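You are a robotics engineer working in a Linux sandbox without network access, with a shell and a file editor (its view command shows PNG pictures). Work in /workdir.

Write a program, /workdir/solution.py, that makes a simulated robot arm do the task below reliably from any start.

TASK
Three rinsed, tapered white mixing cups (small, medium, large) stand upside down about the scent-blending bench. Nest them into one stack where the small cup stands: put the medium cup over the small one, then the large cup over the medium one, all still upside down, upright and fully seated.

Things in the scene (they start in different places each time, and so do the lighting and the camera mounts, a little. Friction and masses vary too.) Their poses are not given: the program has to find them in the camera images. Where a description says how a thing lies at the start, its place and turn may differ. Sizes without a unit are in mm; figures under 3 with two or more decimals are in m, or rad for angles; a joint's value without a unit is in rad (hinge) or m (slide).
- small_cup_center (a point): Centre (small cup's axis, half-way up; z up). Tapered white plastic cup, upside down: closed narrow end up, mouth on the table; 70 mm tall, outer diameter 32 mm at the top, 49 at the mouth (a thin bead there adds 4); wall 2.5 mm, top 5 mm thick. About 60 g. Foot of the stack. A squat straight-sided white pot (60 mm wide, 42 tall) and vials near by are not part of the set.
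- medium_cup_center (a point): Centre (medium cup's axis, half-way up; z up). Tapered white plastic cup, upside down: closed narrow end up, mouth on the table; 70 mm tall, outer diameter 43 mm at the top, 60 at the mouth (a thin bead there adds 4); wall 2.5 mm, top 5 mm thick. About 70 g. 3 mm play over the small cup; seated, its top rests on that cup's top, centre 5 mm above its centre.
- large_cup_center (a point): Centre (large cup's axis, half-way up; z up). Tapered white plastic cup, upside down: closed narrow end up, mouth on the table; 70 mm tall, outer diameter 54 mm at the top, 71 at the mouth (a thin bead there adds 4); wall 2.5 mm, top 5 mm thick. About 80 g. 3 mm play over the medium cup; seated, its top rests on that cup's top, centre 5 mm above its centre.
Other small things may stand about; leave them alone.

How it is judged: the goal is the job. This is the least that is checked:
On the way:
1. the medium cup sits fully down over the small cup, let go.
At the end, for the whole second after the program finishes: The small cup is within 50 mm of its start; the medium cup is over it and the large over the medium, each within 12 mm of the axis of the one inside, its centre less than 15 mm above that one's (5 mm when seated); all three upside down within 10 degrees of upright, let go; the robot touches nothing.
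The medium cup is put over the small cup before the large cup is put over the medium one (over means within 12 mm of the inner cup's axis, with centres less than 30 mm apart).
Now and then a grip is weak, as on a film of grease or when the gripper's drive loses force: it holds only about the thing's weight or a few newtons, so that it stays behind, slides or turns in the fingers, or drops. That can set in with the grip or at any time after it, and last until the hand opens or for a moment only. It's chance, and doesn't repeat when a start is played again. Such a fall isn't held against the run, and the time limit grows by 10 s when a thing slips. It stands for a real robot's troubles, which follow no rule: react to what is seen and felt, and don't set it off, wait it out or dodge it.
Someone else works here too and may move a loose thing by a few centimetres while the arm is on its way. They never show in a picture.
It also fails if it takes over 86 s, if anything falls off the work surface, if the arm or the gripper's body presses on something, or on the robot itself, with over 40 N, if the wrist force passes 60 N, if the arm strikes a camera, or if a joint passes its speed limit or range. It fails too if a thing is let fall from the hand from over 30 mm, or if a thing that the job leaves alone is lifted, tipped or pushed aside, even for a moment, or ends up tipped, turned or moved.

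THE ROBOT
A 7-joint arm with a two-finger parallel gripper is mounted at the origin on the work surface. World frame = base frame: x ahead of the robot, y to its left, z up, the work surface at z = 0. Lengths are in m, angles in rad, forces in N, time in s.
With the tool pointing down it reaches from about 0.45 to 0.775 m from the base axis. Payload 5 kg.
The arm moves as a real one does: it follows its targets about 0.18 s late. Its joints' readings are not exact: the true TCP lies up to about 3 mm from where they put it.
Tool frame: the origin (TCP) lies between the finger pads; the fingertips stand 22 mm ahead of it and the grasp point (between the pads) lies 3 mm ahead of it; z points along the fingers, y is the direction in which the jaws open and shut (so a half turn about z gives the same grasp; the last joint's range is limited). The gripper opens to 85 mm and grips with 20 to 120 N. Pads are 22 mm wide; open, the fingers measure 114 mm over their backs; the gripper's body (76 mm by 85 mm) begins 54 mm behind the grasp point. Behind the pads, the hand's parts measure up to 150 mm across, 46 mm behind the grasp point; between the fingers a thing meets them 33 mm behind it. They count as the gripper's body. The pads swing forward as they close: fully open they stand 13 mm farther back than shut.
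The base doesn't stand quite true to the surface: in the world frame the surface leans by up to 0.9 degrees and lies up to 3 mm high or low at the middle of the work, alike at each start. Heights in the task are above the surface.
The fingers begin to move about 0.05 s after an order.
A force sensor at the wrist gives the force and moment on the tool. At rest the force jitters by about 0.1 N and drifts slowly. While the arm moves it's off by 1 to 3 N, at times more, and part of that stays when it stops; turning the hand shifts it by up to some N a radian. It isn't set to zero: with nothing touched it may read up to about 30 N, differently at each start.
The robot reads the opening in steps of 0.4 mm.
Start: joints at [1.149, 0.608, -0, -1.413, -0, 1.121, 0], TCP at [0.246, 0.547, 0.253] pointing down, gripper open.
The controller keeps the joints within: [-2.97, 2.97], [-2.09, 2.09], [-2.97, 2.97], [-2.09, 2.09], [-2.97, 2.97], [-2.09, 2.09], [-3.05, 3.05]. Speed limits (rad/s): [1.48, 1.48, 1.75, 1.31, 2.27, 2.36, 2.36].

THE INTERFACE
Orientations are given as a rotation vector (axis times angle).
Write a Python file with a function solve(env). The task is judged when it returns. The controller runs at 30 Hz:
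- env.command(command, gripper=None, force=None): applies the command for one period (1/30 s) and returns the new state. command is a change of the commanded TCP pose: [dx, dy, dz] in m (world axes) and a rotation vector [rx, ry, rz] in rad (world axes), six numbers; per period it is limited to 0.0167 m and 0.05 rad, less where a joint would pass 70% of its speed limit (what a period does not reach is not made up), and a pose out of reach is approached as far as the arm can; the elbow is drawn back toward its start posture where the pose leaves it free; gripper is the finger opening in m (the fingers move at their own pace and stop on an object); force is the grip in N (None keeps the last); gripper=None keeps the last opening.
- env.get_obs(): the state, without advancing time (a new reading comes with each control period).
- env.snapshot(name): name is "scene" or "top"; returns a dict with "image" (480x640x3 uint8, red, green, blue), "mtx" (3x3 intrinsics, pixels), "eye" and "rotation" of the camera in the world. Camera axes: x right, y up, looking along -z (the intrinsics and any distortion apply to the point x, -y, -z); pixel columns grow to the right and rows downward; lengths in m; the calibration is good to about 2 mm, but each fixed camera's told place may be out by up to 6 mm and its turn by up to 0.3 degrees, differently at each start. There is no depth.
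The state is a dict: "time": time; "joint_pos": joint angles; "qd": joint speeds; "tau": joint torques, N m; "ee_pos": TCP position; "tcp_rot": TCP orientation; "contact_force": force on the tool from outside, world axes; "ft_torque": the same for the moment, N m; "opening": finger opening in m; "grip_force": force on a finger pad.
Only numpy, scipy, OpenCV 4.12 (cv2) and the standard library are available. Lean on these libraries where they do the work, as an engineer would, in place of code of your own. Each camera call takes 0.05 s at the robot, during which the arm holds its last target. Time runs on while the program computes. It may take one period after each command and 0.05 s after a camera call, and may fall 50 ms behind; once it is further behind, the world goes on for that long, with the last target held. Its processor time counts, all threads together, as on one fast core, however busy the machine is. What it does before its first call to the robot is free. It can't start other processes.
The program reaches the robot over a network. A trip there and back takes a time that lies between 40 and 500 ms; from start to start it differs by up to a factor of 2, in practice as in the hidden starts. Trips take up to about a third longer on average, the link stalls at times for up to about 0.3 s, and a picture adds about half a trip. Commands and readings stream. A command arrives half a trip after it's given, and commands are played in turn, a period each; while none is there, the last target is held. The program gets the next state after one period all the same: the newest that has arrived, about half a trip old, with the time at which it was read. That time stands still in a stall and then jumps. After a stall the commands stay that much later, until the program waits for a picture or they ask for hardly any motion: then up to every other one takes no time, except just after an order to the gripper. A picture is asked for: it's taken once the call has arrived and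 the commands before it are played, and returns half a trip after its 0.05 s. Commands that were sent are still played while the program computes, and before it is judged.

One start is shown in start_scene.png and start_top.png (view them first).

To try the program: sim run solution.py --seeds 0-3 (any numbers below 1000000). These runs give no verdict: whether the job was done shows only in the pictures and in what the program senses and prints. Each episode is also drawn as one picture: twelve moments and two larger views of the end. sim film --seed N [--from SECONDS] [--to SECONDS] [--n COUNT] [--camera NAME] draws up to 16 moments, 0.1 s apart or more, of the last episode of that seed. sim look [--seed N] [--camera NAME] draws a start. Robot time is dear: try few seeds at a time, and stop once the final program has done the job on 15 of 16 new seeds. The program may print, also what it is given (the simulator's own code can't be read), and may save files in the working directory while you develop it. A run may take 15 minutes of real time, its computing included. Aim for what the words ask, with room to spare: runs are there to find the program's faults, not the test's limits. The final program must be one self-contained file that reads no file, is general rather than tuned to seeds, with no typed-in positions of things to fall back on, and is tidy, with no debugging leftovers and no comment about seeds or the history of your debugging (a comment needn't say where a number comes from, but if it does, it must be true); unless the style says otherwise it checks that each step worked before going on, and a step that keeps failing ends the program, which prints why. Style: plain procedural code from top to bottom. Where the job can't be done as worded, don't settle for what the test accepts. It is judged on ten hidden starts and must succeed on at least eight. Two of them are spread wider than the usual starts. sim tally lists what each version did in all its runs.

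View /workdir/start_scene.png

View /workdir/start_top.png

```bash
cd /workdir; ls -la; sim --help; sim run --help; sim look --help; sim film --help; nproc; python3 -c "import cv2,scipy,sys;print(sys.version,scipy.__version__)"
```

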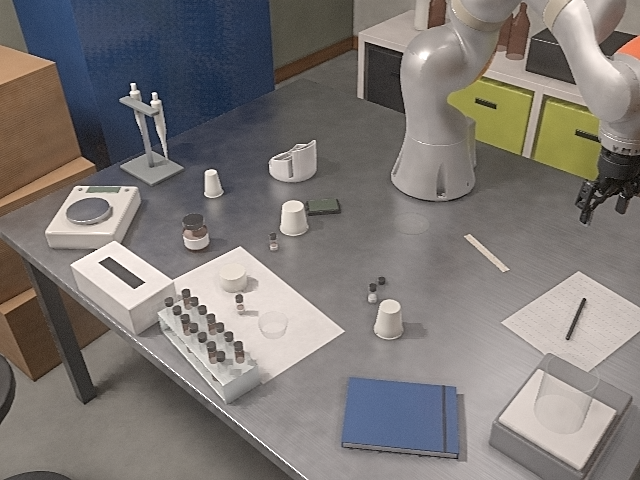

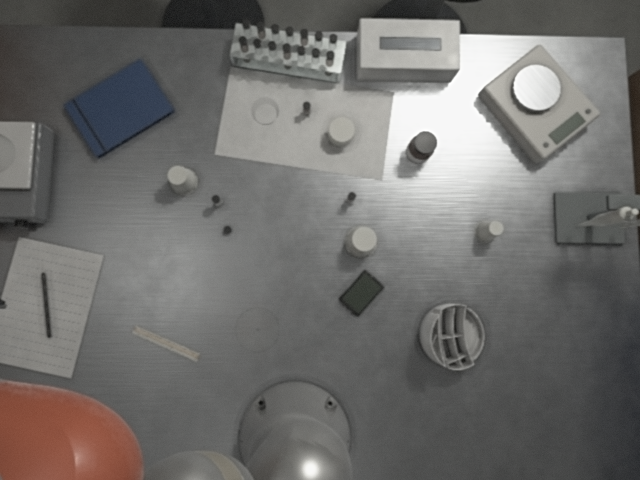

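```text
total 820
drwxr-xr-x  3 agent agent   4096 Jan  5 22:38 .
drwxr-xr-x 23 root  root    4096 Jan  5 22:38 ..
drwxr-xr-x  2 agent agent   4096 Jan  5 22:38 pics
-rw-r--r--  1 agent agent 463337 Jan  1  1970 start_scene.png
-rw-r--r--  1 agent agent 357581 Jan  1  1970 start_top.png
usage: sim [-h] {run,look,film,tally} ...

positional arguments:
  {run,look,film,tally}

options:
  -h, --help            show this help message and exit
usage: sim run [-h] [--seeds SEEDS] [--film] program

positional arguments:
  program

options:
  -h, --help     show this help message and exit
  --seeds SEEDS
  --film
usage: sim look [-h] [--seed SEED] [--camera CAMERA]

options:
  -h, --help       show this help message and exit
  --seed SEED
  --camera CAMERA
usage: sim film [-h] [--seed SEED] [--from START] [--to STOP] [--n N]
                [--camera CAMERA]

options:
  -h, --help       show this help message and exit
  --seed SEED
  --from START
  --to STOP
  --n N
  --camera CAMERA
4
3.13.15 (main, Aug  5 2026, 12:25:43) [GCC 15.3.0] 1.16.1
```

```bash
cd /workdir; mkdir -p data; cat > grab.py <<'E'
import numpy as np, pickle, time
def solve(env):
    o=env.get_obs(); print(o)
    d={'obs':o}
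    for n in ('scene','top'):
        d[n]=env.snapshot(n); print({k:v for k,v in d[n].items() if k!='image'}, env.get_obs()['time'])
    pickle.dump(d,open('/workdir/data/g_%d.pkl'%(time.time()*1000),'wb'))
E
sim run grab.py --seeds 0-1; ls data pics; sim tally; sim look --seed 2 --camera top
```

```text
seed 0: ran (1.72 s)
  peaks (forces smoothed over 0.04 s; joint_speed as a share of its limit): {'wrist_N': 0.03, 'joint_speed': 0.0}
  printed:
    {'time': 0.0, 'joint_pos': array([ 1.14899857e+00,  6.07799400e-01,  2.78079509e-06, -1.41319906e+00,
            1.13397294e-08,  1.12059581e+00,  2.69154787e-06]), 'qd': array([-0.00292079, -0.00075152, -0.00268916,  0.00052599,  0.00151165,
            0.00522544,  0.00046124]), 'tau': array([-5.34122445e-01, -5.77612165e+01, -7.68653630e-01,  2.40190036e+01,
           -6.67431997e-01, -1.88395805e-02,  4.21452849e-02]), 'ee_pos': array([0.24563504, 0.54740361, 0.25332179]), 'tcp_rot': array([-2.63725548e+00, -1.70718628e+00,  3.48888872e-06]), 'contact_force': array([  9.39786632,  18.38864593, -30.82177332]), 'ft_torque': array([ 0.4341353 , -0.55123312, -0.19779038]), 'grip_force': 0.0, 'opening': 0.085442}
    {'mtx': array([[634.29156434,   0.        , 325.93745494],
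           [  0.        , 634.29156434, 237.50879111],
           [  0.        ,   0.        ,   1.        ]]), 'eye': array([1.37636835, 0.83744819, 1.01169576]), 'rotation': array([0.46970443, 1.04740133, 2.13044878])} 0.1417
    {'mtx': array([[524.34696488,   0.        , 311.01373217],
           [  0.        , 524.34696488, 228.32694285],
           [  0.        ,   0.        ,   1.        ]]), 'eye': array([ 0.32267653, -0.01504966,  1.20359954]), 'rotation': array([ 0.10377783, -0.11292238, -1.57497863])} 0.375
seed 1: ran (1.63 s)
  peaks (forces smoothed over 0.04 s; joint_speed as a share of its limit): {'wrist_N': 0.03, 'joint_speed': 0.0}
  printed:
    {'time': 0.0, 'joint_pos': array([ 1.14900029e+00,  6.07800976e-01,  3.81795503e-07, -1.41320077e+00,
            4.97280729e-07,  1.12060036e+00, -7.08592515e-07]), 'qd': array([-0.00247423,  0.00038258,  0.00313705,  0.00316781,  0.00189498,
            0.00290745,  0.00133613]), 'tau': array([-5.27974527e-01, -5.77154702e+01, -7.46661693e-01,  2.40734595e+01,
           -6.26681733e-01, -1.26977855e-03,  4.14290201e-02]), 'ee_pos': array([0.2456343 , 0.54740153, 0.25332023]), 'tcp_rot': array([ 2.63724952e+00,  1.70718792e+00, -1.30294754e-05]), 'contact_force': array([  2.82842483, -17.29803711,  -7.9415408 ]), 'ft_torque': array([-0.18697794,  0.06609907, -0.22154696]), 'grip_force': 0.0, 'opening': 0.085442}
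    {'mtx': array([[634.29156434,   0.        , 325.93745494],
           [  0.        , 634.29156434, 237.50879111],
           [  0.        ,   0.        ,   1.        ]]), 'eye': array([1.37874764, 0.8159039 , 0.97336637]), 'rotation': array([0.47873891, 1.04833579, 2.11093493])} 0.1333
    {'mtx': array([[524.34696488,   0.        , 311.01373217],
           [  0.        , 524.34696488, 228.32694285],
           [  0.        ,   0.        ,   1.        ]]), 'eye': array([ 0.30539873, -0.00440517,  1.22481063]), 'rotation': array([ 0.11458145, -0.11642062, -1.5876734 ])} 0.3
2 run
data:
g_1799214163740.pkl
g_1799214163972.pkl

pics:
version 1, grab.py: 2 runs, on seeds 0-1; peak wrist force 0 N, highest fall 0 mm, largest shift of a thing to be left alone 0 mm
The program as it stands hasn't run.
picture: /workdir/pics/look_1.png
```

```bash
cd /workdir; sed -i 's/; print(o)//; s/; print({k.*//' grab.py; sim run grab.py --seeds 2-11 | grep -c ran; cat > mont.py <<'E'
import pickle,glob,cv2,numpy as np
D=[pickle.load(open(f,'rb')) for f in sorted(glob.glob('data/g_*'))]
for n in ('scene','top'):
  for k in range(2):
    I=[d[n]['image'][...,::-1] for d in D[6*k:6*k+6]]
    cv2.imwrite(f'm_{n}{k}.png',np.vstack([np.hstack(I[:3]),np.hstack(I[3:])]))
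print(D[0]['top'].keys())
E
python3 mont.py
```

View /workdir/m_scene0.png

View /workdir/m_top0.png

View /workdir/m_scene1.png

View /workdir/m_top1.png

```text
10
dict_keys(['image', 'mtx', 'eye', 'rotation'])
```

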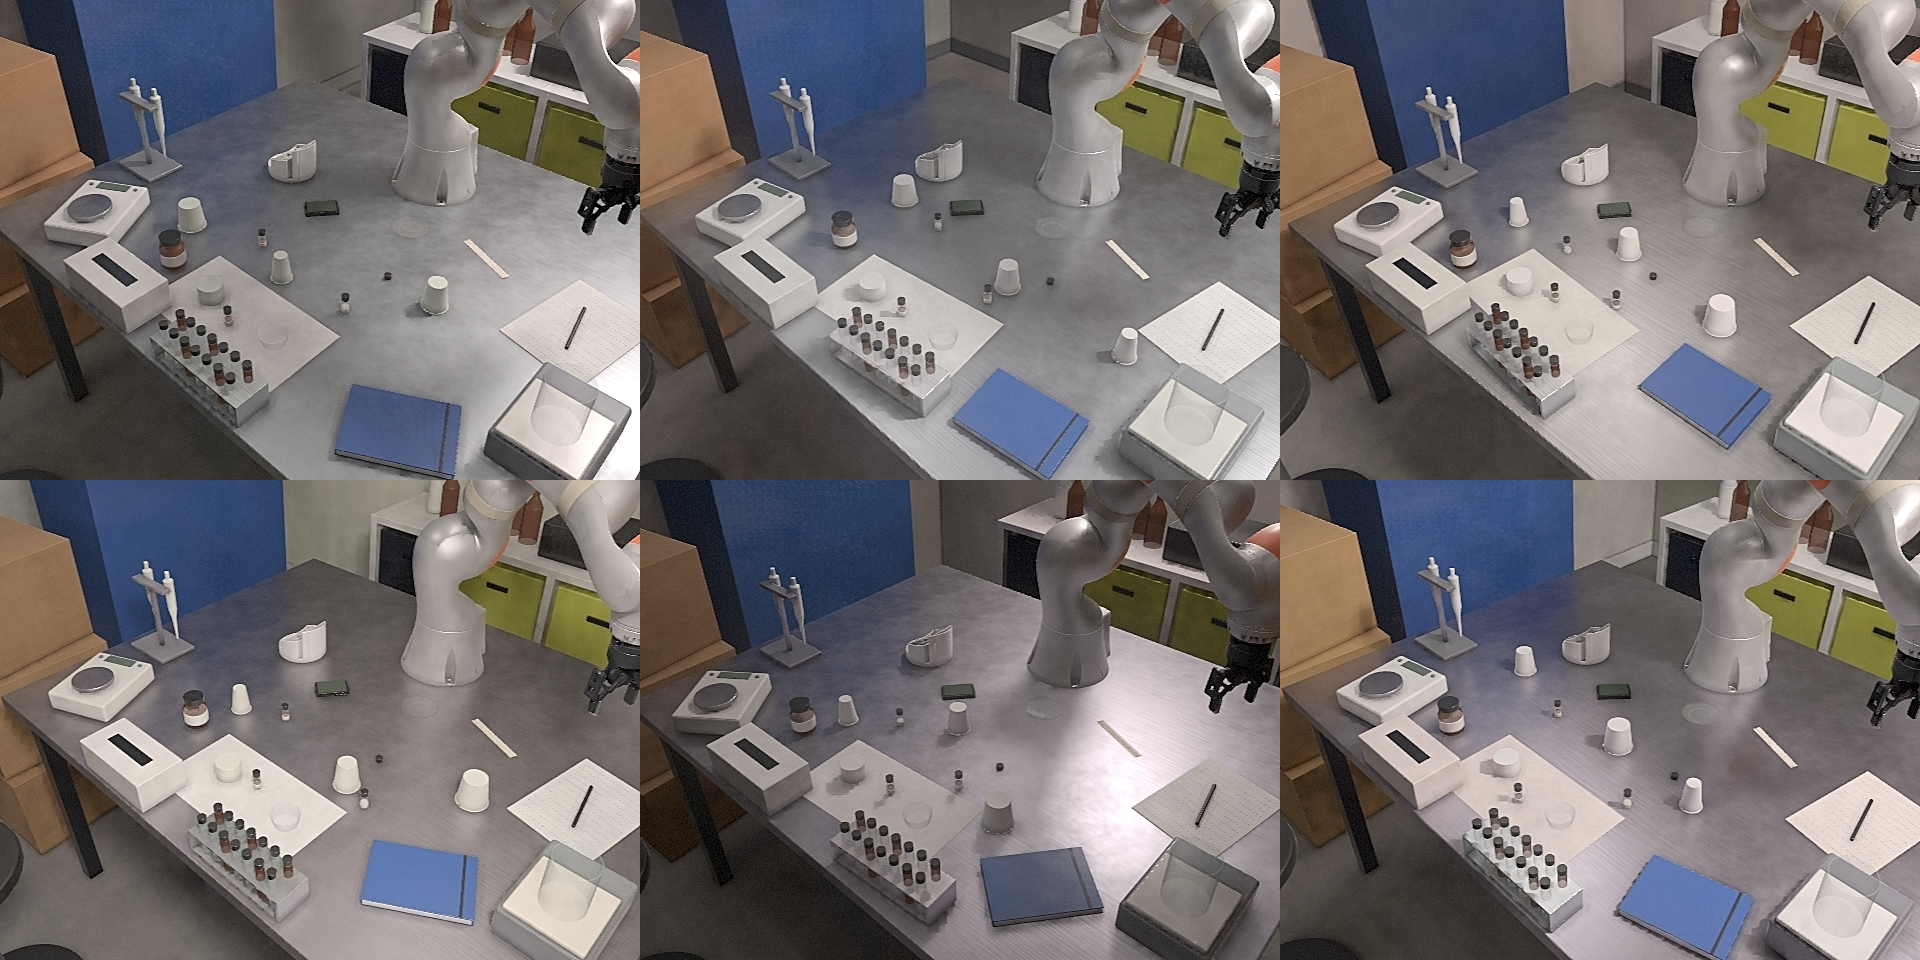

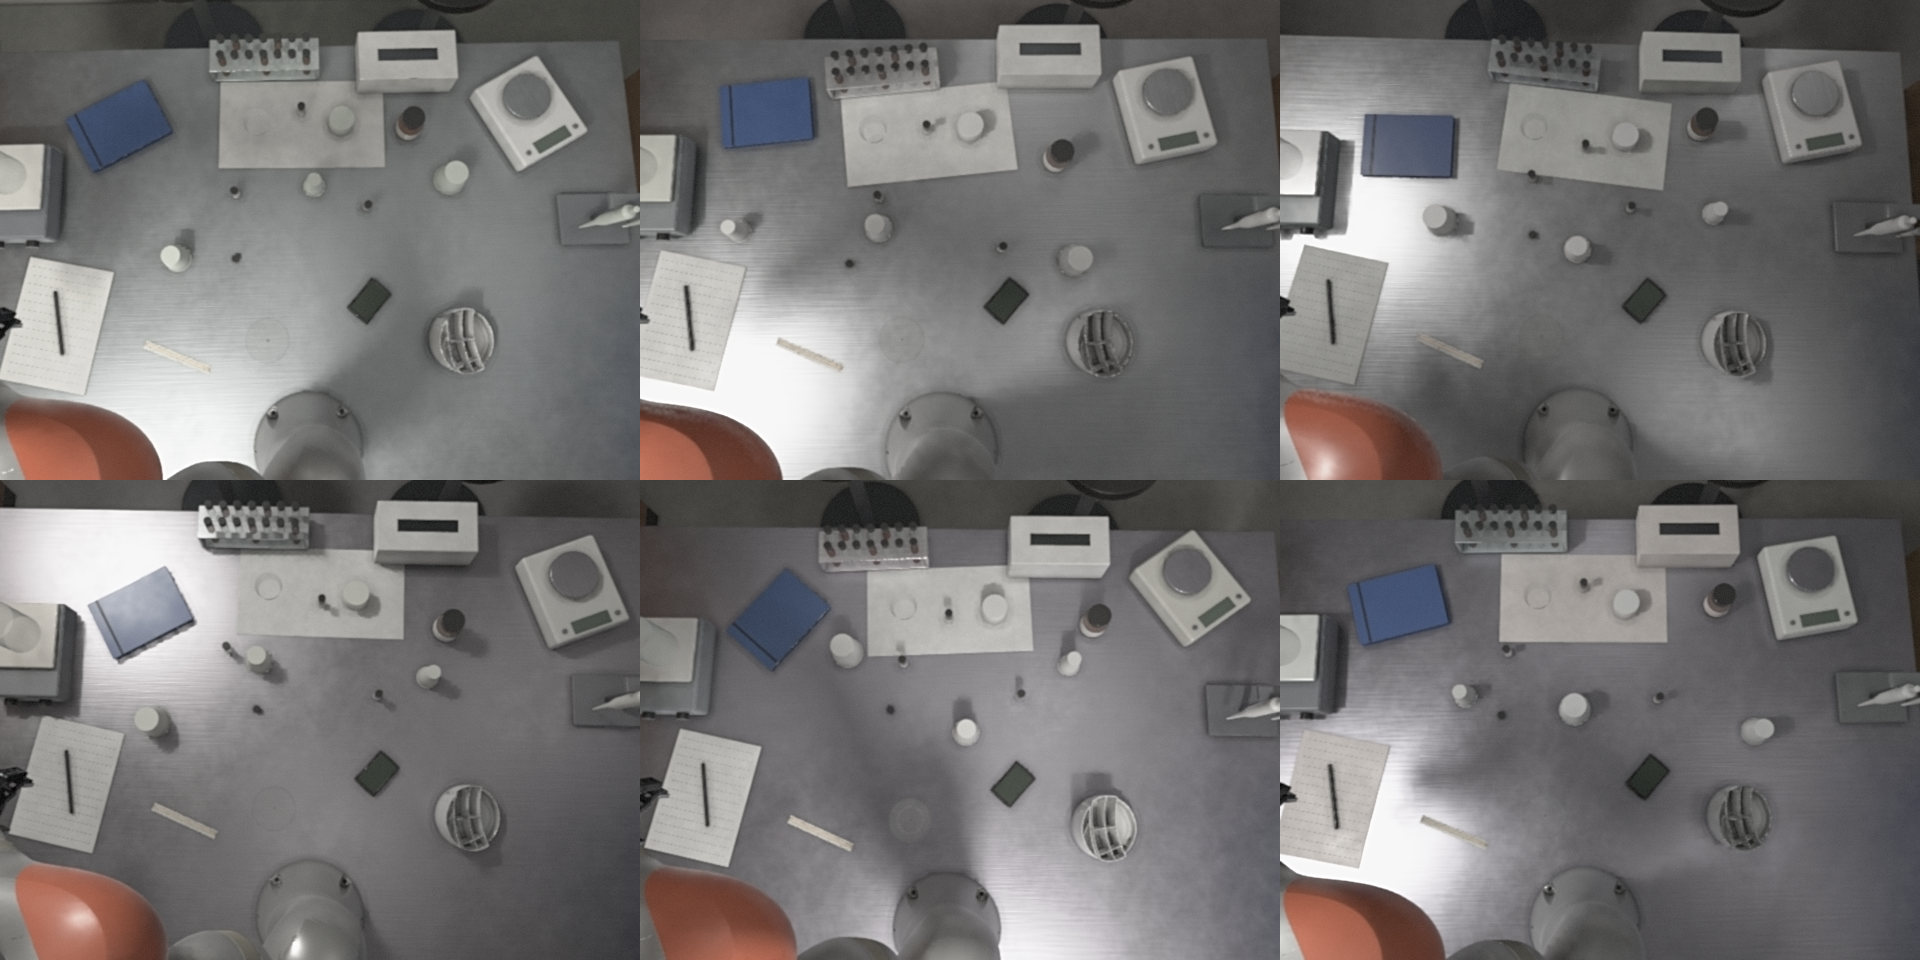

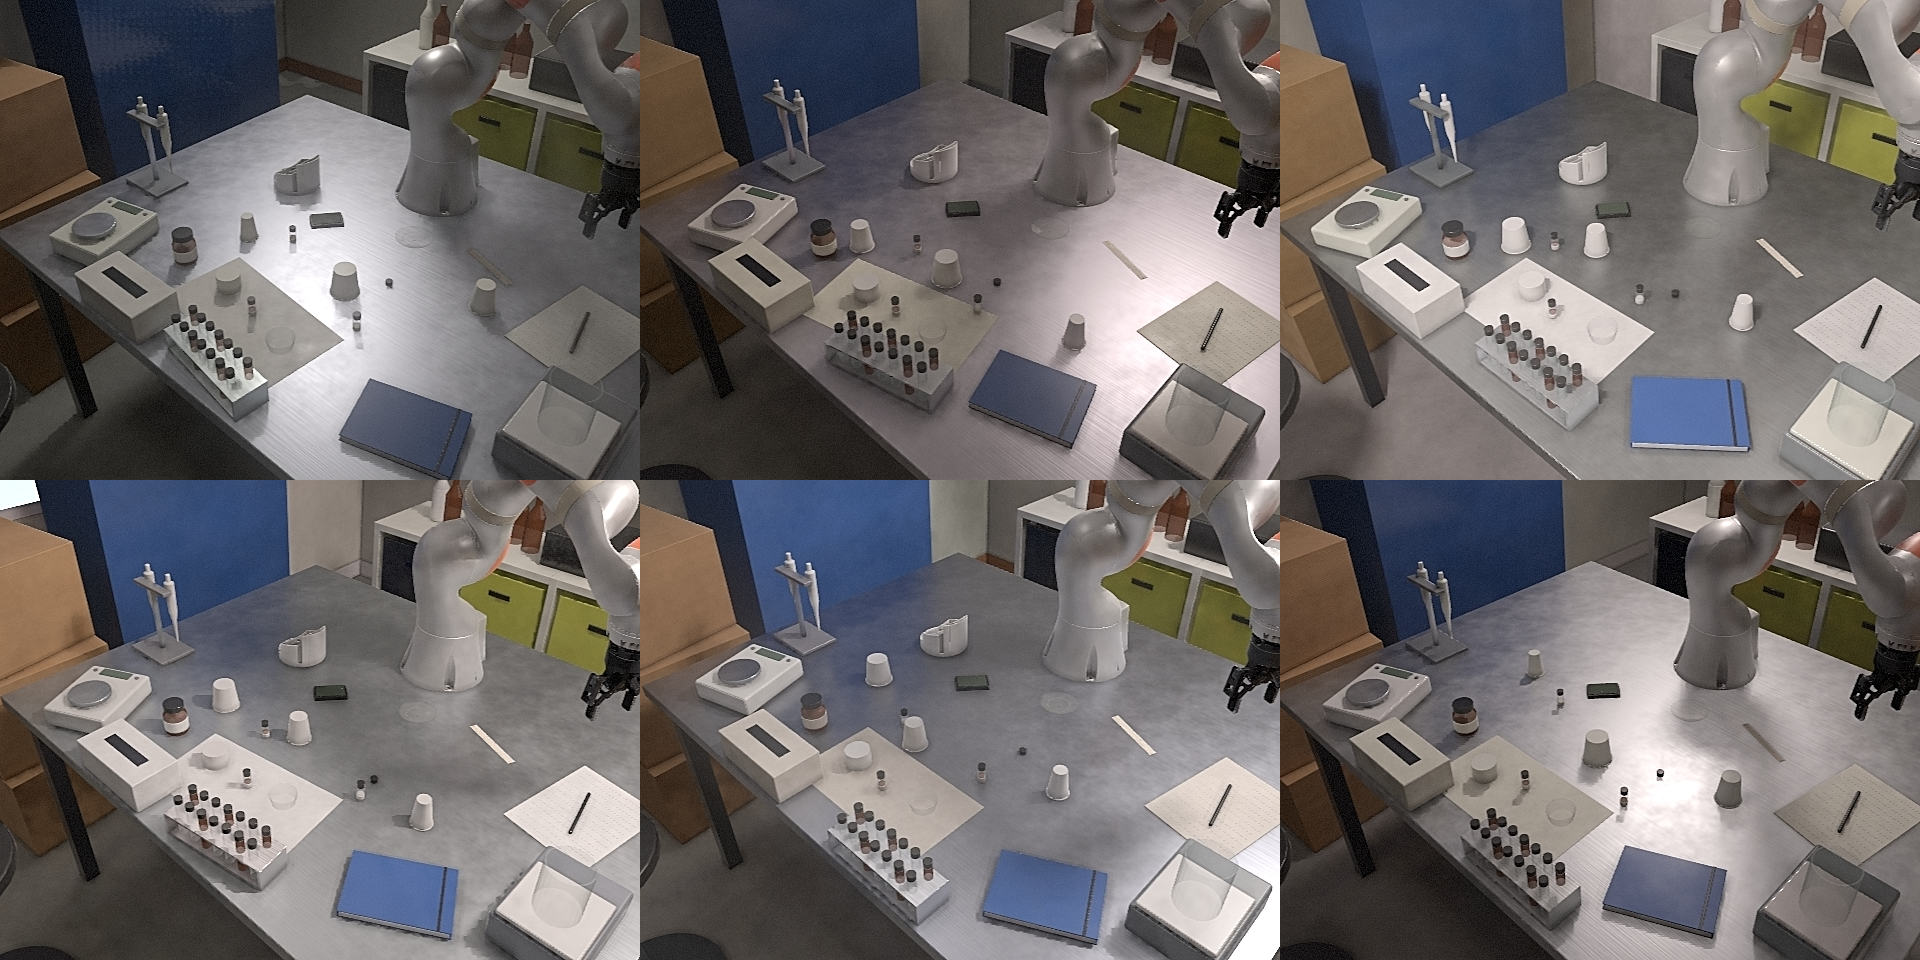

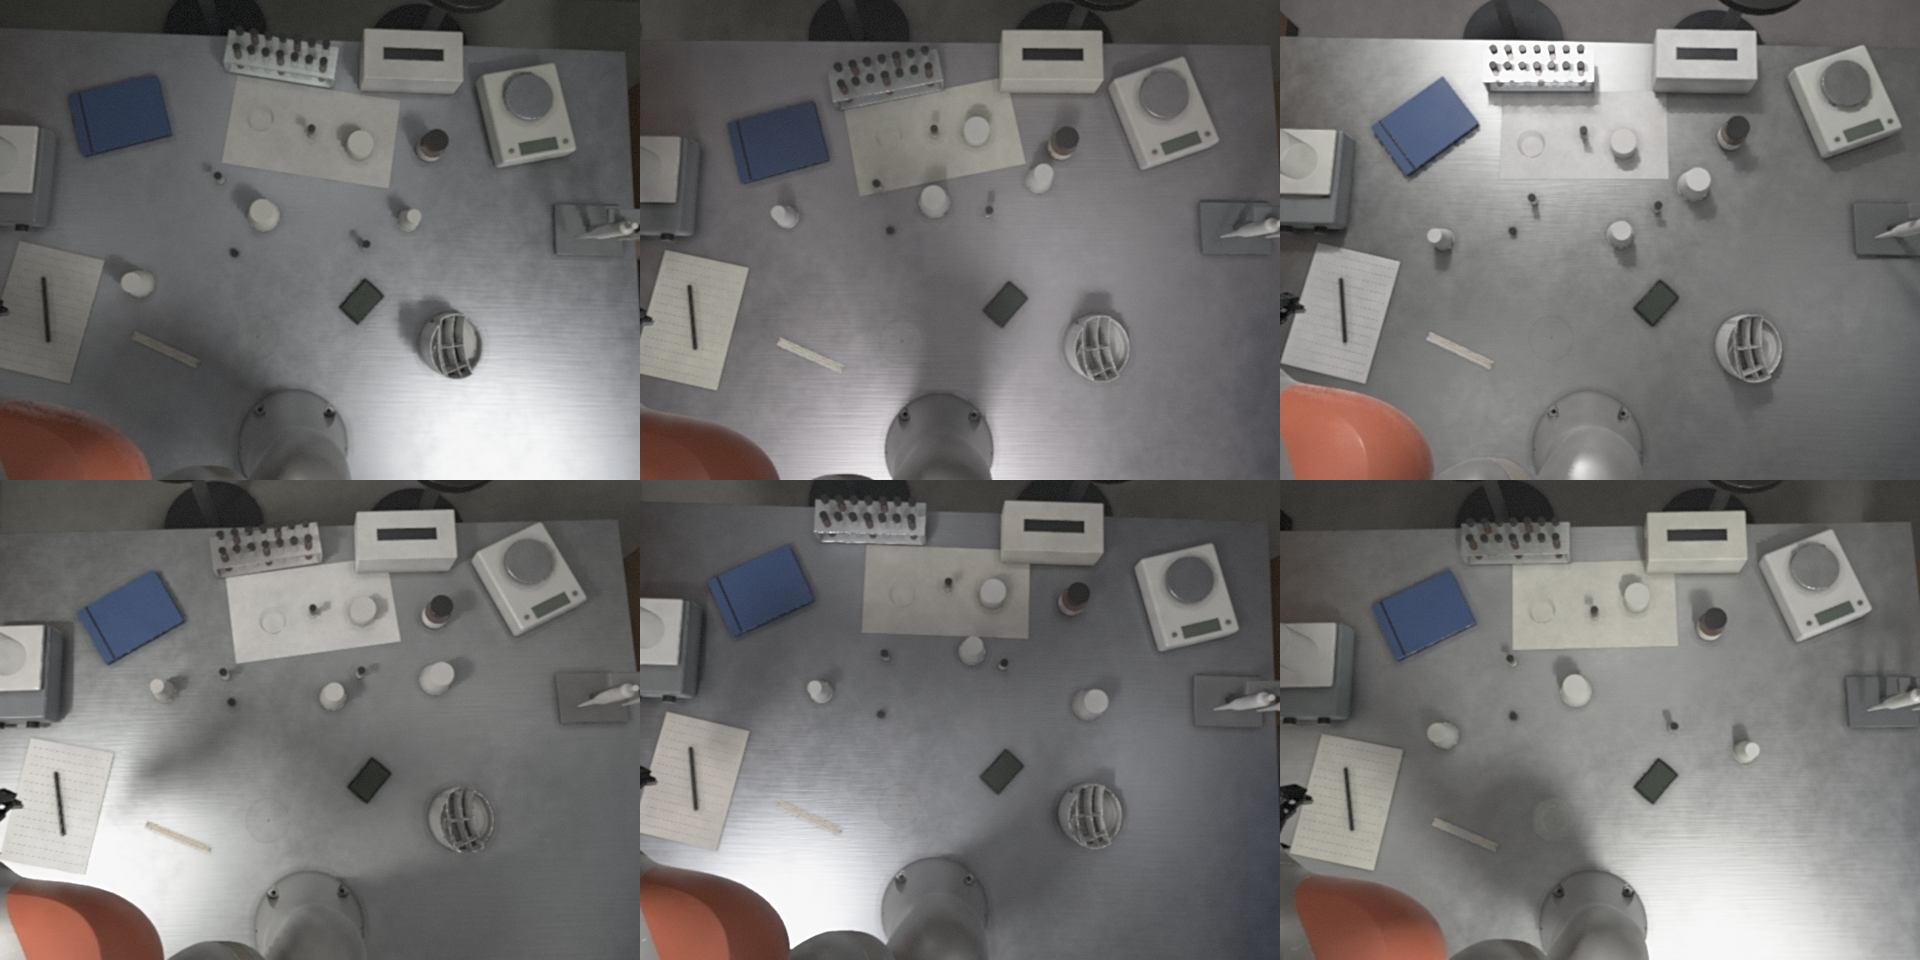

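```bash
cd /workdir; cat > vis.py <<'E'
import itertools
import cv2
import numpy as np
from scipy import ndimage, optimize
from scipy.spatial.transform import Rotation

NAMES = ("small", "medium", "large")
SMALL, MEDIUM, LARGE = range(3)
TOP_RADIUS = (0.016, 0.0215, 0.027)
MOUTH_RADIUS = (0.0245, 0.030, 0.0355)
HEIGHT = 0.070
BEAD = 0.002
TAPER = (MOUTH_RADIUS[0] - TOP_RADIUS[0]) / HEIGHT
UP = np.array([0.0, 0.0, 1.0])

def unit(v):
    return v / (np.linalg.norm(v, axis=-1, keepdims=True) + 1e-12)

def make_view(shot):
    lab = cv2.cvtColor(shot["image"].astype(np.float32) / 255, cv2.COLOR_RGB2Lab)
    lab = cv2.GaussianBlur(lab, (0, 0), 0.8)
    grad = cv2.Scharr(lab, -1, 1, 0, scale=1 / 32) + 1j * cv2.Scharr(lab, -1, 0, 1, scale=1 / 32)
    doubled = (grad ** 2).sum(axis=2)
    strength = np.sqrt(np.abs(doubled))
    return {"mtx": shot["mtx"], "eye": shot["eye"], "rot": Rotation.from_rotvec(shot["rotation"]).as_matrix(),
            "strength": strength, "image": shot["image"],
            "edges": doubled / (strength + 1e-6) / (strength + 2.0)}

def project(view, points):
    p = (points - view["eye"]) @ view["rot"]
    k = view["mtx"]
    return (k[0, 2] - k[0, 0] * p[..., 0] / p[..., 2]) + 1j * (k[1, 2] + k[1, 1] * p[..., 1] / p[..., 2])

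def outline(view, cup, mouth, axis=UP, n=16):
    mouth = np.asarray(mouth)[..., None, :]
    axis = np.asarray(axis)[..., None, :]
    sight = view["eye"] - mouth
    along = (sight * axis).sum(axis=-1, keepdims=True)
    across = sight - along * axis
    front = unit(across)
    side = np.cross(axis, front)
    cos_limb = (MOUTH_RADIUS[cup] - TAPER * along) / (np.linalg.norm(across, axis=-1, keepdims=True) + 1e-9)
    limb = np.arccos(np.clip(cos_limb, -1, 1))
    def curve(angle, radius, height):
        return project(view, mouth + height * axis + radius * (np.cos(angle) * front + np.sin(angle) * side))
    sweep = np.linspace(-1, 1, n + 1)[:, None]
    rise = np.linspace(0.008, HEIGHT, n // 2 + 1)[:, None]
    wall = MOUTH_RADIUS[cup] - TAPER * rise
    curves = [curve(np.pi * sweep, TOP_RADIUS[cup], HEIGHT), curve(limb * sweep, MOUTH_RADIUS[cup] + BEAD, BEAD/2),
              curve(limb, wall, rise), curve(-limb, wall, rise)]
    return (np.concatenate([(c[..., 1:] + c[..., :-1]) / 2 for c in curves], axis=-1),
            np.concatenate([np.diff(c) for c in curves], axis=-1))

def match(view, cup, mouth, axis=UP, n=16):
    pixels, steps = outline(view, cup, mouth, axis, n)
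    edges = ndimage.map_coordinates(view["edges"], [pixels.imag, pixels.real], order=1)
    length = np.abs(steps) + 1e-9
    return -(edges * np.conj(steps) ** 2 / length).real.sum(axis=-1) / length.sum(axis=-1)

def grid(reach, step):
    t = np.arange(-reach, reach + step / 2, step)
    return np.stack(np.meshgrid(t, t, [0.0], indexing="ij"), axis=-1).reshape(-1, 3)

def locate(view, cup, guess, reach):
    best = guess
    for reach, step, n in ((reach, 0.002, 16), (0.002, 0.0004, 32)):
        tries = best + grid(reach, step)
        scores = match(view, cup, tries, n=n)
        best = tries[scores.argmax()]
    return best, scores.max()
E
cat > t1.py <<'E'
from vis import *
import pickle,glob,time
np.set_printoptions(precision=3,suppress=True,linewidth=200)
D=[pickle.load(open(f,'rb')) for f in sorted(glob.glob('data/g_*'))]
rows=[];out=[]
for i,d in enumerate(D):
    t=time.process_time()
    V=[make_view(d[n]) for n in('scene','top')]
    P=np.stack(np.meshgrid(np.arange(.1,.85,.004),np.arange(-.7,.7,.004),[0.],indexing='ij'),-1)[:,:,0]
    r=np.linalg.norm(P,axis=-1); m=(r>.36)&(r<.83)
    res=[]
    for c in range(3):
        S=np.zeros(m.shape); S[m]=match(V[0],c,P[m],n=8)
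        pk=np.argwhere((S==ndimage.maximum_filter(S,9))&(S>0.1)); pk=pk[np.argsort(-S[tuple(pk.T)])[:12]]
        L=[]
        for k in pk:
            a,sa=locate(V[0],c,P[tuple(k)],.004); b,sb=locate(V[1],c,a,.024)
            L.append((sa+sb,sa,sb,a,b))
        L.sort(key=lambda x:-x[0]); res.append(L[0])
        print(i,c,np.array(L[0][:3]),L[0][3][:2],(L[0][4]-L[0][3])[:2]*1e3,'| next',np.array(L[1][:3]),L[1][3][:2])
    print(time.process_time()-t)
    out.append(res)
    row=[]
    for j in range(2):
      for c in range(3):
        px,_=outline(V[j],c,res[c][3+j]); m=px.mean(); x0,y0=int(m.real)-26,int(m.imag)-26
        im=cv2.resize(V[j]['image'][y0:y0+52,x0:x0+52,::-1],None,fx=6,fy=6,interpolation=cv2.INTER_CUBIC)
        for p in px: cv2.circle(im,(int((p.real-x0+.5)*6),int((p.imag-y0+.5)*6)),1,(0,0,255),-1)
        row.append(im)
    rows.append(np.hstack(row))
cv2.imwrite('o.png',np.vstack(rows[:8:2]+[rows[7]]))
pickle.dump(out,open('det.pkl','wb'))
E
python3 t1.py
```

View /workdir/o.png

```text
0 0 [1.22  0.684 0.536] [ 0.598 -0.02 ] [-9.2  4. ] | next [0.775 0.447 0.328] [0.437 0.298]
0 1 [1.196 0.615 0.581] [0.432 0.3  ] [-9.6  6. ] | next [0.984 0.531 0.453] [ 0.615 -0.34 ]
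0 2 [1.448 0.791 0.657] [ 0.609 -0.341] [-10.4   1.6] | next [1.031 0.482 0.549] [ 0.726 -0.264]
0.9605927889999999
1 0 [1.156 0.718 0.438] [0.468 0.462] [18.8  4.8] | next [0.785 0.442 0.343] [0.478 0.138]
1 1 [1.329 0.744 0.585] [0.472 0.14 ] [19.2  5.2] | next [0.918 0.529 0.389] [ 0.4   -0.308]
1 2 [1.203 0.767 0.436] [ 0.394 -0.309] [22.   9.6] | next [0.899 0.551 0.349] [ 0.621 -0.291]
0.7869114800000001
2 0 [1.402 0.76  0.642] [ 0.53  -0.298] [  4.8 -14.8] | next [0.961 0.493 0.469] [0.439 0.025]
2 1 [1.317 0.68  0.637] [0.439 0.019] [ 5.2 -7.6] | next [0.931 0.49  0.441] [ 0.728 -0.284]
2 2 [1.223 0.729 0.495] [0.498 0.335] [ 6.  -7.2] | next [1.026 0.529 0.497] [ 0.725 -0.285]
0.78623704
3 0 [1.37  0.766 0.603] [ 0.548 -0.267] [ 1.2 -1.2] | next [0.769 0.497 0.272] [0.578 0.14 ]
3 1 [1.233 0.774 0.459] [0.58  0.133] [-0.4 -1.6] | next [0.928 0.51  0.418] [ 0.656 -0.325]
3 2 [1.274 0.794 0.48 ] [0.43  0.372] [ 0.4 -1.2] | next [1.103 0.623 0.48 ] [ 0.652 -0.326]
0.7725694900000004
4 0 [1.312 0.734 0.578] [ 0.598 -0.286] [0.4 6. ] | next [0.876 0.37  0.507] [ 0.428 -0.046]
4 1 [1.172 0.503 0.67 ] [ 0.431 -0.042] [4.  5.6] | next [0.894 0.428 0.466] [ 0.688 -0.36 ]
4 2 [1.16  0.508 0.652] [0.624 0.25 ] [ 0.8 -2. ] | next [1.044 0.501 0.543] [ 0.686 -0.361]
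0.7747154800000002
5 0 [1.344 0.788 0.555] [0.508 0.267] [2.4 6. ] | next [1.024 0.565 0.459] [ 0.416 -0.408]
5 1 [1.434 0.785 0.649] [ 0.417 -0.414] [ 2.8 14.4] | next [0.935 0.45  0.486] [0.474 0.017]
5 2 [1.424 0.722 0.701] [0.474 0.01 ] [2.8 9.2] | next [1.05  0.555 0.495] [ 0.715 -0.349]
0.788784969
6 0 [1.143 0.652 0.491] [ 0.513 -0.258] [-1.6 -0.8] | next [0.758 0.327 0.431] [0.349 0.357]
6 1 [1.082 0.527 0.556] [0.355 0.36 ] [-4.8 -0.8] | next [0.933 0.521 0.412] [0.522 0.084]
6 2 [1.314 0.774 0.539] [0.516 0.082] [-1.6  0. ] | next [1.118 0.593 0.526] [ 0.674 -0.325]
0.8031488700000002
7 0 [1.228 0.675 0.552] [0.522 0.36 ] [-8.4  0. ] | next [0.859 0.451 0.407] [ 0.613 -0.224]
7 1 [1.233 0.712 0.521] [ 0.616 -0.23 ] [-6.   0.4] | next [0.894 0.475 0.419] [ 0.684 -0.298]
7 2 [1.14  0.584 0.556] [0.558 0.016] [-4.4  0.8] | next [1.023 0.531 0.492] [ 0.684 -0.299]
0.7967031799999997
8 0 [1.282 0.764 0.517] [0.444 0.35 ] [ 6.4 -3.6] | next [0.877 0.523 0.354] [ 0.47  -0.064]
8 1 [1.245 0.748 0.497] [ 0.464 -0.063] [10.  -1.2] | next [0.942 0.477 0.465] [ 0.692 -0.335]
8 2 [1.357 0.766 0.591] [ 0.584 -0.23 ] [ 9.6 -2.4] | next [1.061 0.555 0.506] [ 0.692 -0.338]
0.7998361200000002
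9 0 [1.074 0.685 0.389] [0.54  0.334] [ 8.4 -2. ] | next [0.898 0.468 0.43 ] [ 0.514 -0.056]
9 1 [1.353 0.712 0.641] [ 0.516 -0.063] [ 8.8 -3.6] | next [0.965 0.505 0.459] [ 0.7   -0.329]
9 2 [1.299 0.696 0.603] [ 0.552 -0.306] [ 8. -6.] | next [1.136 0.584 0.552] [ 0.696 -0.33 ]
0.7826209090000003
10 0 [1.288 0.703 0.585] [0.496 0.287] [-0.8 -4.8] | next [0.813 0.426 0.387] [ 0.611 -0.064]
10 1 [1.258 0.714 0.544] [ 0.604 -0.065] [-2.4 -6.8] | next [0.925 0.534 0.391] [ 0.483 -0.338]
10 2 [1.392 0.804 0.588] [ 0.483 -0.344] [-0.4 -6. ] | next [1.026 0.552 0.474] [ 0.718 -0.317]
0.7867670100000002
11 0 [0.985 0.46  0.525] [ 0.378 -0.368] [ 1.6 10.4] | next [0.871 0.456 0.415] [0.431 0.34 ]
11 1 [1.325 0.773 0.552] [0.425 0.34 ] [-1.6  7.2] | next [0.937 0.485 0.451] [ 0.67  -0.308]
11 2 [1.278 0.712 0.566] [0.53  0.031] [-3.2  5.6] | next [1.12  0.55  0.571] [ 0.668 -0.309]
0.7717909999999986
```

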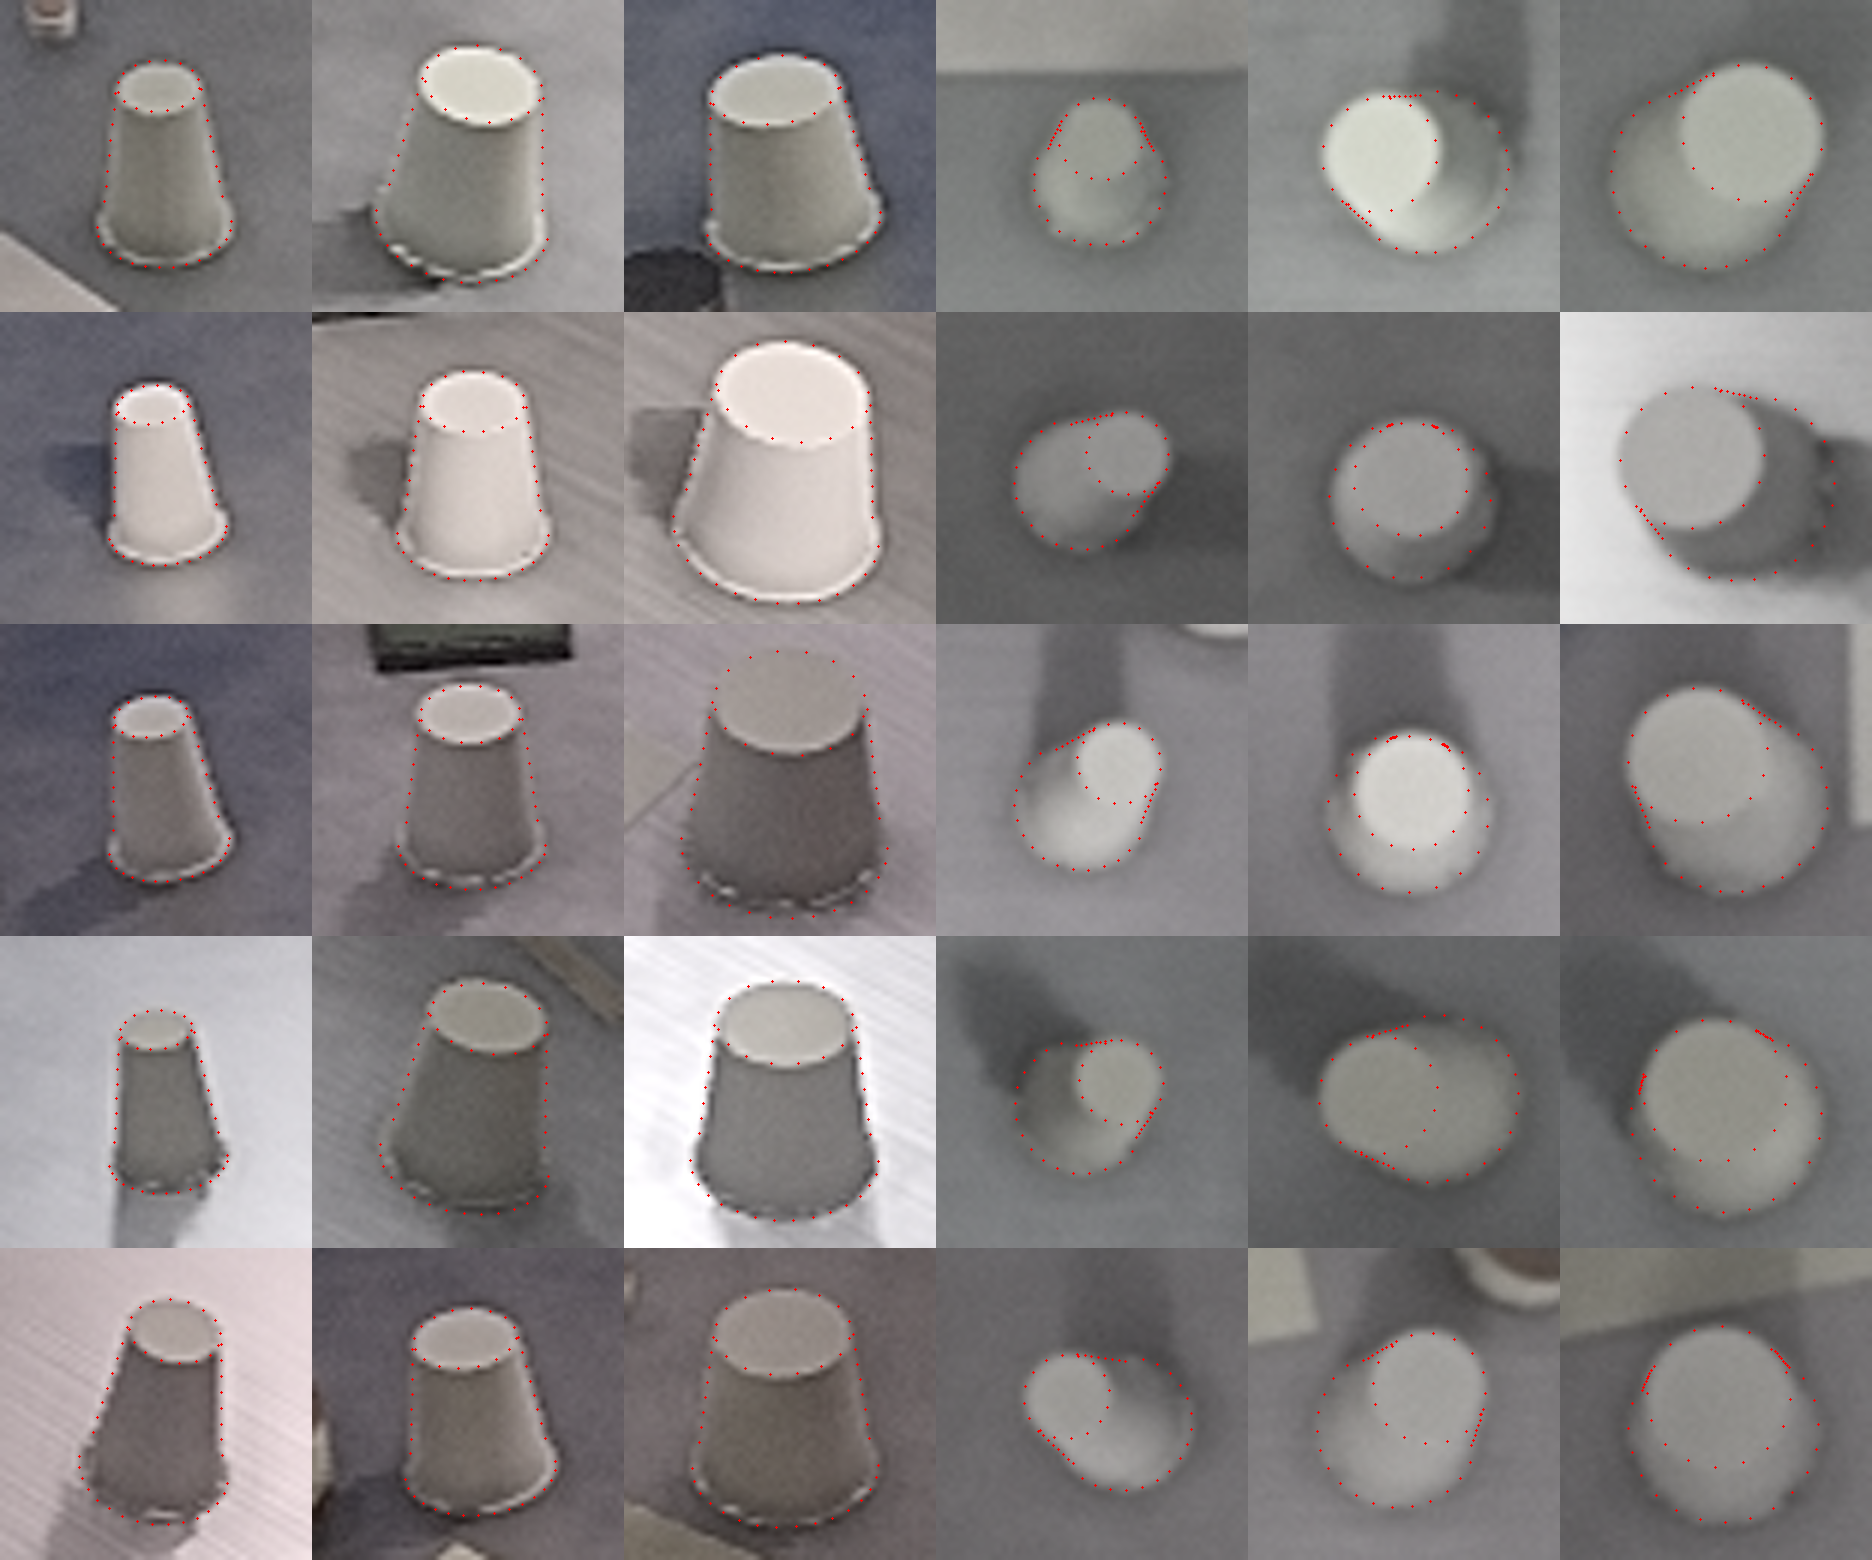

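```bash
cd /workdir; cat > t2.py <<'E'
from vis import *
import pickle,glob
np.set_printoptions(precision=4,suppress=True,linewidth=200)
D=[pickle.load(open(f,'rb')) for f in sorted(glob.glob('data/g_*'))]
out=pickle.load(open('det.pkl','rb'))
X=[]
for d,res in zip(D,out):
  for r in res:
    A=np.zeros((3,3));b=np.zeros(3)
    for n,p in zip(('scene','top'),r[3:]):
        u=unit(p-d[n]['eye']);M=np.eye(3)-np.outer(u,u);A+=M;b+=M@p
    X.append(np.linalg.solve(A,b))
X=np.array(X); print(X[:,2].reshape(-1,3)*1e3, np.hypot(*X.T[:2]))
print(np.linalg.lstsq(np.c_[X[:,0]-.5,X[:,1],np.kron(np.eye(12),np.ones((3,1)))],X[:,2])[0])
E
python3 t2.py
cp vis.py probe.py; cat >> probe.py <<'E'
import pickle
def solve(env):
    log=[];shots={}
    o=env.get_obs(); S={'p':o['ee_pos'].copy(),'R':Rotation.from_rotvec(o['tcp_rot'])}
    def cmd(d=np.zeros(6),**k):
        o=env.command(d,**k); log.append((o,S['p'].copy())); return o
    def hold(t,**k):
        for _ in range(int(t*30)): o=cmd(**k)
        return o
    def move(p,R=None,v=.25):
        p=np.array(p); R=R if R is not None else S['R']; d=np.r_[p-S['p'],(R*S['R'].inv()).as_rotvec()]
        n=int(30*max(1.5*np.linalg.norm(d[:3])/v,1.5*np.linalg.norm(d[3:])/1.,.5))
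        t=np.linspace(0,1,n+1)
        for s in np.diff(t*t*(3-2*t)): S['p']=S['p']+s*d[:3]; cmd(s*d)
        S['R']=R; o=hold(.7); print(round(o['time'],2),(o['ee_pos']-p).round(4),o['opening'],o['grip_force'],o['contact_force'].round(2))
    def snap(k):
        shots[k]=(env.snapshot('scene'),env.snapshot('top'),env.get_obs()); return [make_view(s) for s in shots[k][:2]]
    V=snap('start')
    def f(c,g): return .35*locate(V[0],c,np.array(g),.02)[0]+.65*locate(V[1],c,np.array(g),.02)[0]
    s=f(0,[.598,-.02,0]);m=f(1,[.432,.3,0])
    u=unit((V[0]['eye']-m)*[1,1,0]); R=Rotation.from_matrix(np.c_[u,np.cross(-UP,u),-UP])
    move(m+.125*UP,R); W=snap('hover')
    dm=locate(W[0],1,m,.06)[0]-locate(V[0],1,m,.06)[0]; print('dm',dm); m+=dm
    move(m+.125*UP);move(m+.067*UP); snap('down'); hold(1.3,gripper=0,force=30); snap('closed')
    move(m+.16*UP); snap('up'); move(s+.16*UP,v=.2); W=snap('over')
    a=locate(W[0],0,s,.06);b=locate(W[0],1,s+.093*UP,.03);print(a,b)
    s=s+(a[0]-b[0])*[1,1,0]
    move(s+.16*UP);move(s+.085*UP,v=.08); snap('in')
    f0=env.get_obs()['contact_force'][2]
    while S['p'][2]>.06:
        S['p']=S['p']-.0002*UP; o=cmd(np.r_[-.0002*UP,0,0,0])
        if o['contact_force'][2]-f0>3: break
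    print(S['p'],o['ee_pos']); hold(.5); snap('seat'); hold(1,gripper=.085); move(s+.14*UP); snap('end')
    pickle.dump((log,shots),open('/workdir/data/probe.pkl','wb'))
E
sim run probe.py --seeds 0; python3 -c "import matplotlib"
```

```text
[[-3.9148 -2.6638 -6.1774]
 [13.5187 13.7762 17.5075]
 [-2.1117 -0.1556  0.1559]
 [ 0.3148 -0.9928 -0.3665]
 [ 2.5242  4.7407 -0.476 ]
 [ 4.3359  6.7131  5.7695]
 [-1.2933 -3.0775 -0.9415]
 [-5.0208 -3.688  -2.3011]
 [ 1.9818  5.4746  5.1366]
 [ 4.0019  3.7938  2.9139]
 [-2.9083 -4.5437 -2.5449]
 [ 4.8387  2.7476  0.6947]] [0.5934 0.522  0.6942 0.6698 0.5089 0.5054 0.6134 0.4414 0.6015 0.6108 0.594  0.568  0.6618 0.4364 0.6722 0.5782 0.5825 0.4785 0.5738 0.502  0.5217 0.6284 0.6552 0.5558 0.5682 0.4745 0.6329 0.6393
 0.5253 0.6356 0.5709 0.6055 0.5952 0.5234 0.5468 0.5299]
[-0.0122 -0.0023 -0.0038  0.0147 -0.0008  0.0001  0.0029  0.0052 -0.0021 -0.0028  0.0043  0.004  -0.0031  0.0021]
seed 0: ran (26.39 s, 0.47 s of it while the program computed)
  peaks (forces smoothed over 0.04 s; joint_speed as a share of its limit): {'wrist_N': 2.05, 'joint_speed': 0.28}
  printed:
    3.17 [-0.  0.  0.] 0.085442 0.0 [ 10.04  18.17 -31.23]
    dm [ 0.0052 -0.004   0.    ]
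    4.85 [-0. -0. -0.] 0.085442 0.0 [ 10.2   17.82 -31.06]
    6.05 [-0. -0.  0.] 0.085442 0.0 [ 10.29  17.87 -30.69]
    9.39 [ 0.  0. -0.] 0.0 0.0 [ 10.07  18.19 -30.84]
    13.12 [-0.  0.  0.] 0.0 0.0 [ 10.39  18.06 -30.73]
    (array([ 0.57176, -0.01144,  0.     ]), np.float64(0.09384245904707525)) (array([ 0.58976, -0.05424,  0.093  ]), np.float64(0.14151146614146834))
    14.78 [ 0. -0.  0.] 0.0 0.0 [ 10.47  17.78 -30.91]
    16.88 [ 0. -0.  0.] 0.0 0.0 [ 10.54  18.02 -30.71]
    [0.56216 0.01696 0.06   ] [0.56215795 0.01695758 0.06159862]
    24.59 [-0. -0. -0.] 0.085083 0.0 [ 10.44  18.03 -30.36]
seed 0 drawn, picture: /workdir/pics/film_13_0.png
1 run
Traceback (most recent call last):
  File "<string>", line 1, in <module>
    import matplotlib
ModuleNotFoundError: No module named 'matplotlib'
```

View /workdir/pics/film_13_0.png

```bash
cd /workdir; python3 -c "
import pickle,glob
for f in sorted(glob.glob('data/g_*')): print(pickle.load(open(f,'rb'))['scene']['eye'])
print(pickle.load(open('data/probe.pkl','rb'))[1]['start'][0]['eye'])"
```

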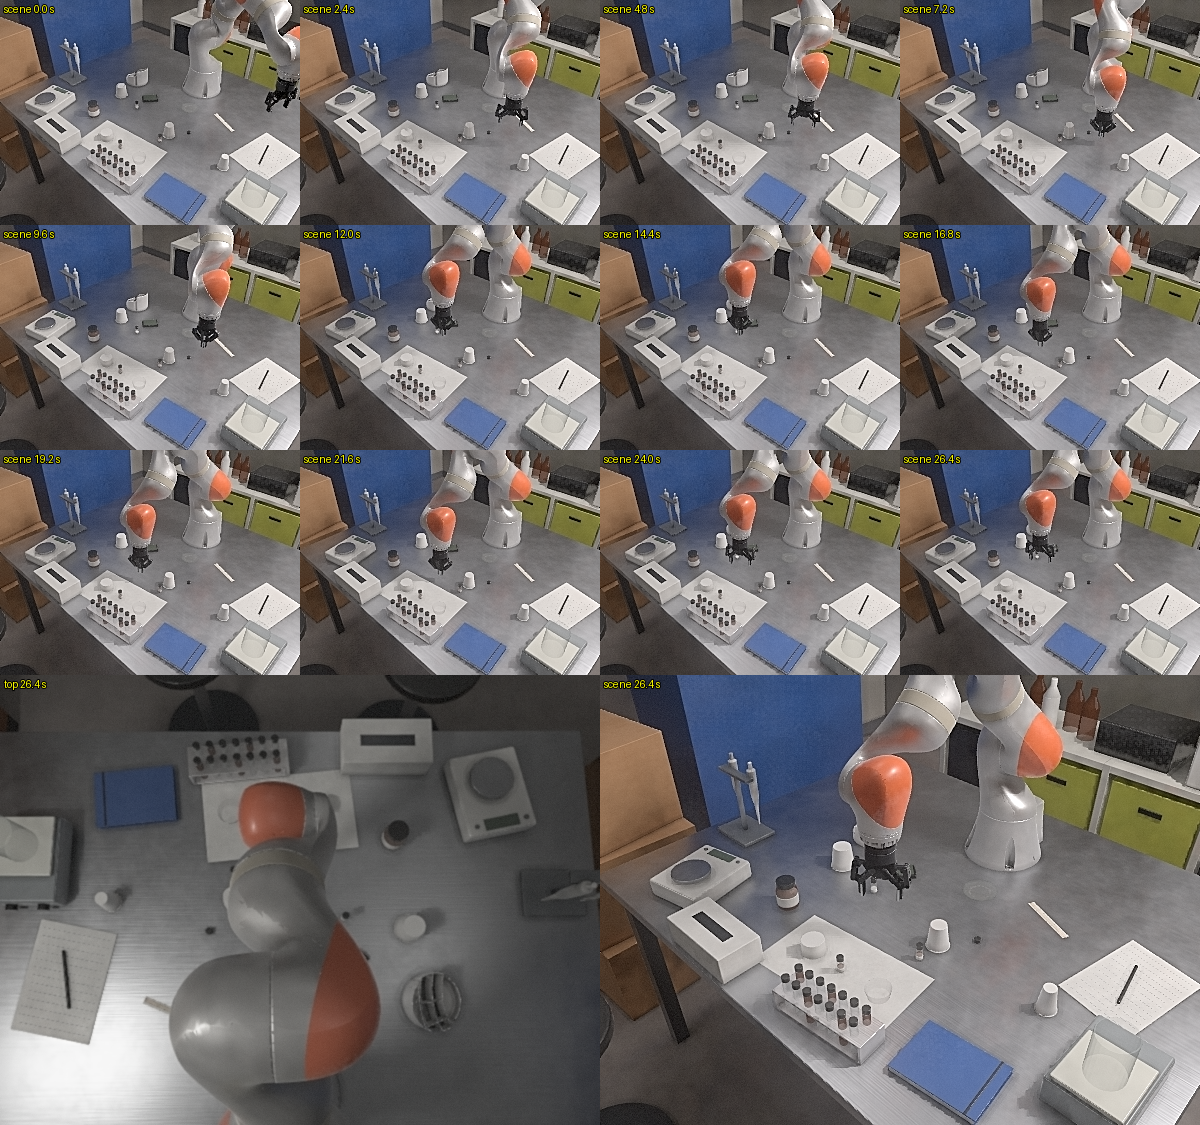

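```text
[1.37874764 0.8159039  0.97336637]
[1.37636835 0.83744819 1.01169576]
[1.39552177 0.84355629 0.99723649]
[1.3947597  0.82812    0.99857223]
[1.39232683 0.85320156 0.99815346]
[1.38254733 0.82519523 0.99754352]
[1.40924801 0.83653068 0.9719814 ]
[1.37795031 0.83162424 1.00423915]
[1.37019648 0.82013434 0.97278312]
[1.38361868 0.84438335 0.98430942]
[1.37935349 0.84230011 0.99576133]
[1.37094329 0.85381618 0.99673138]
[1.37636835 0.83744819 1.01169576]
```

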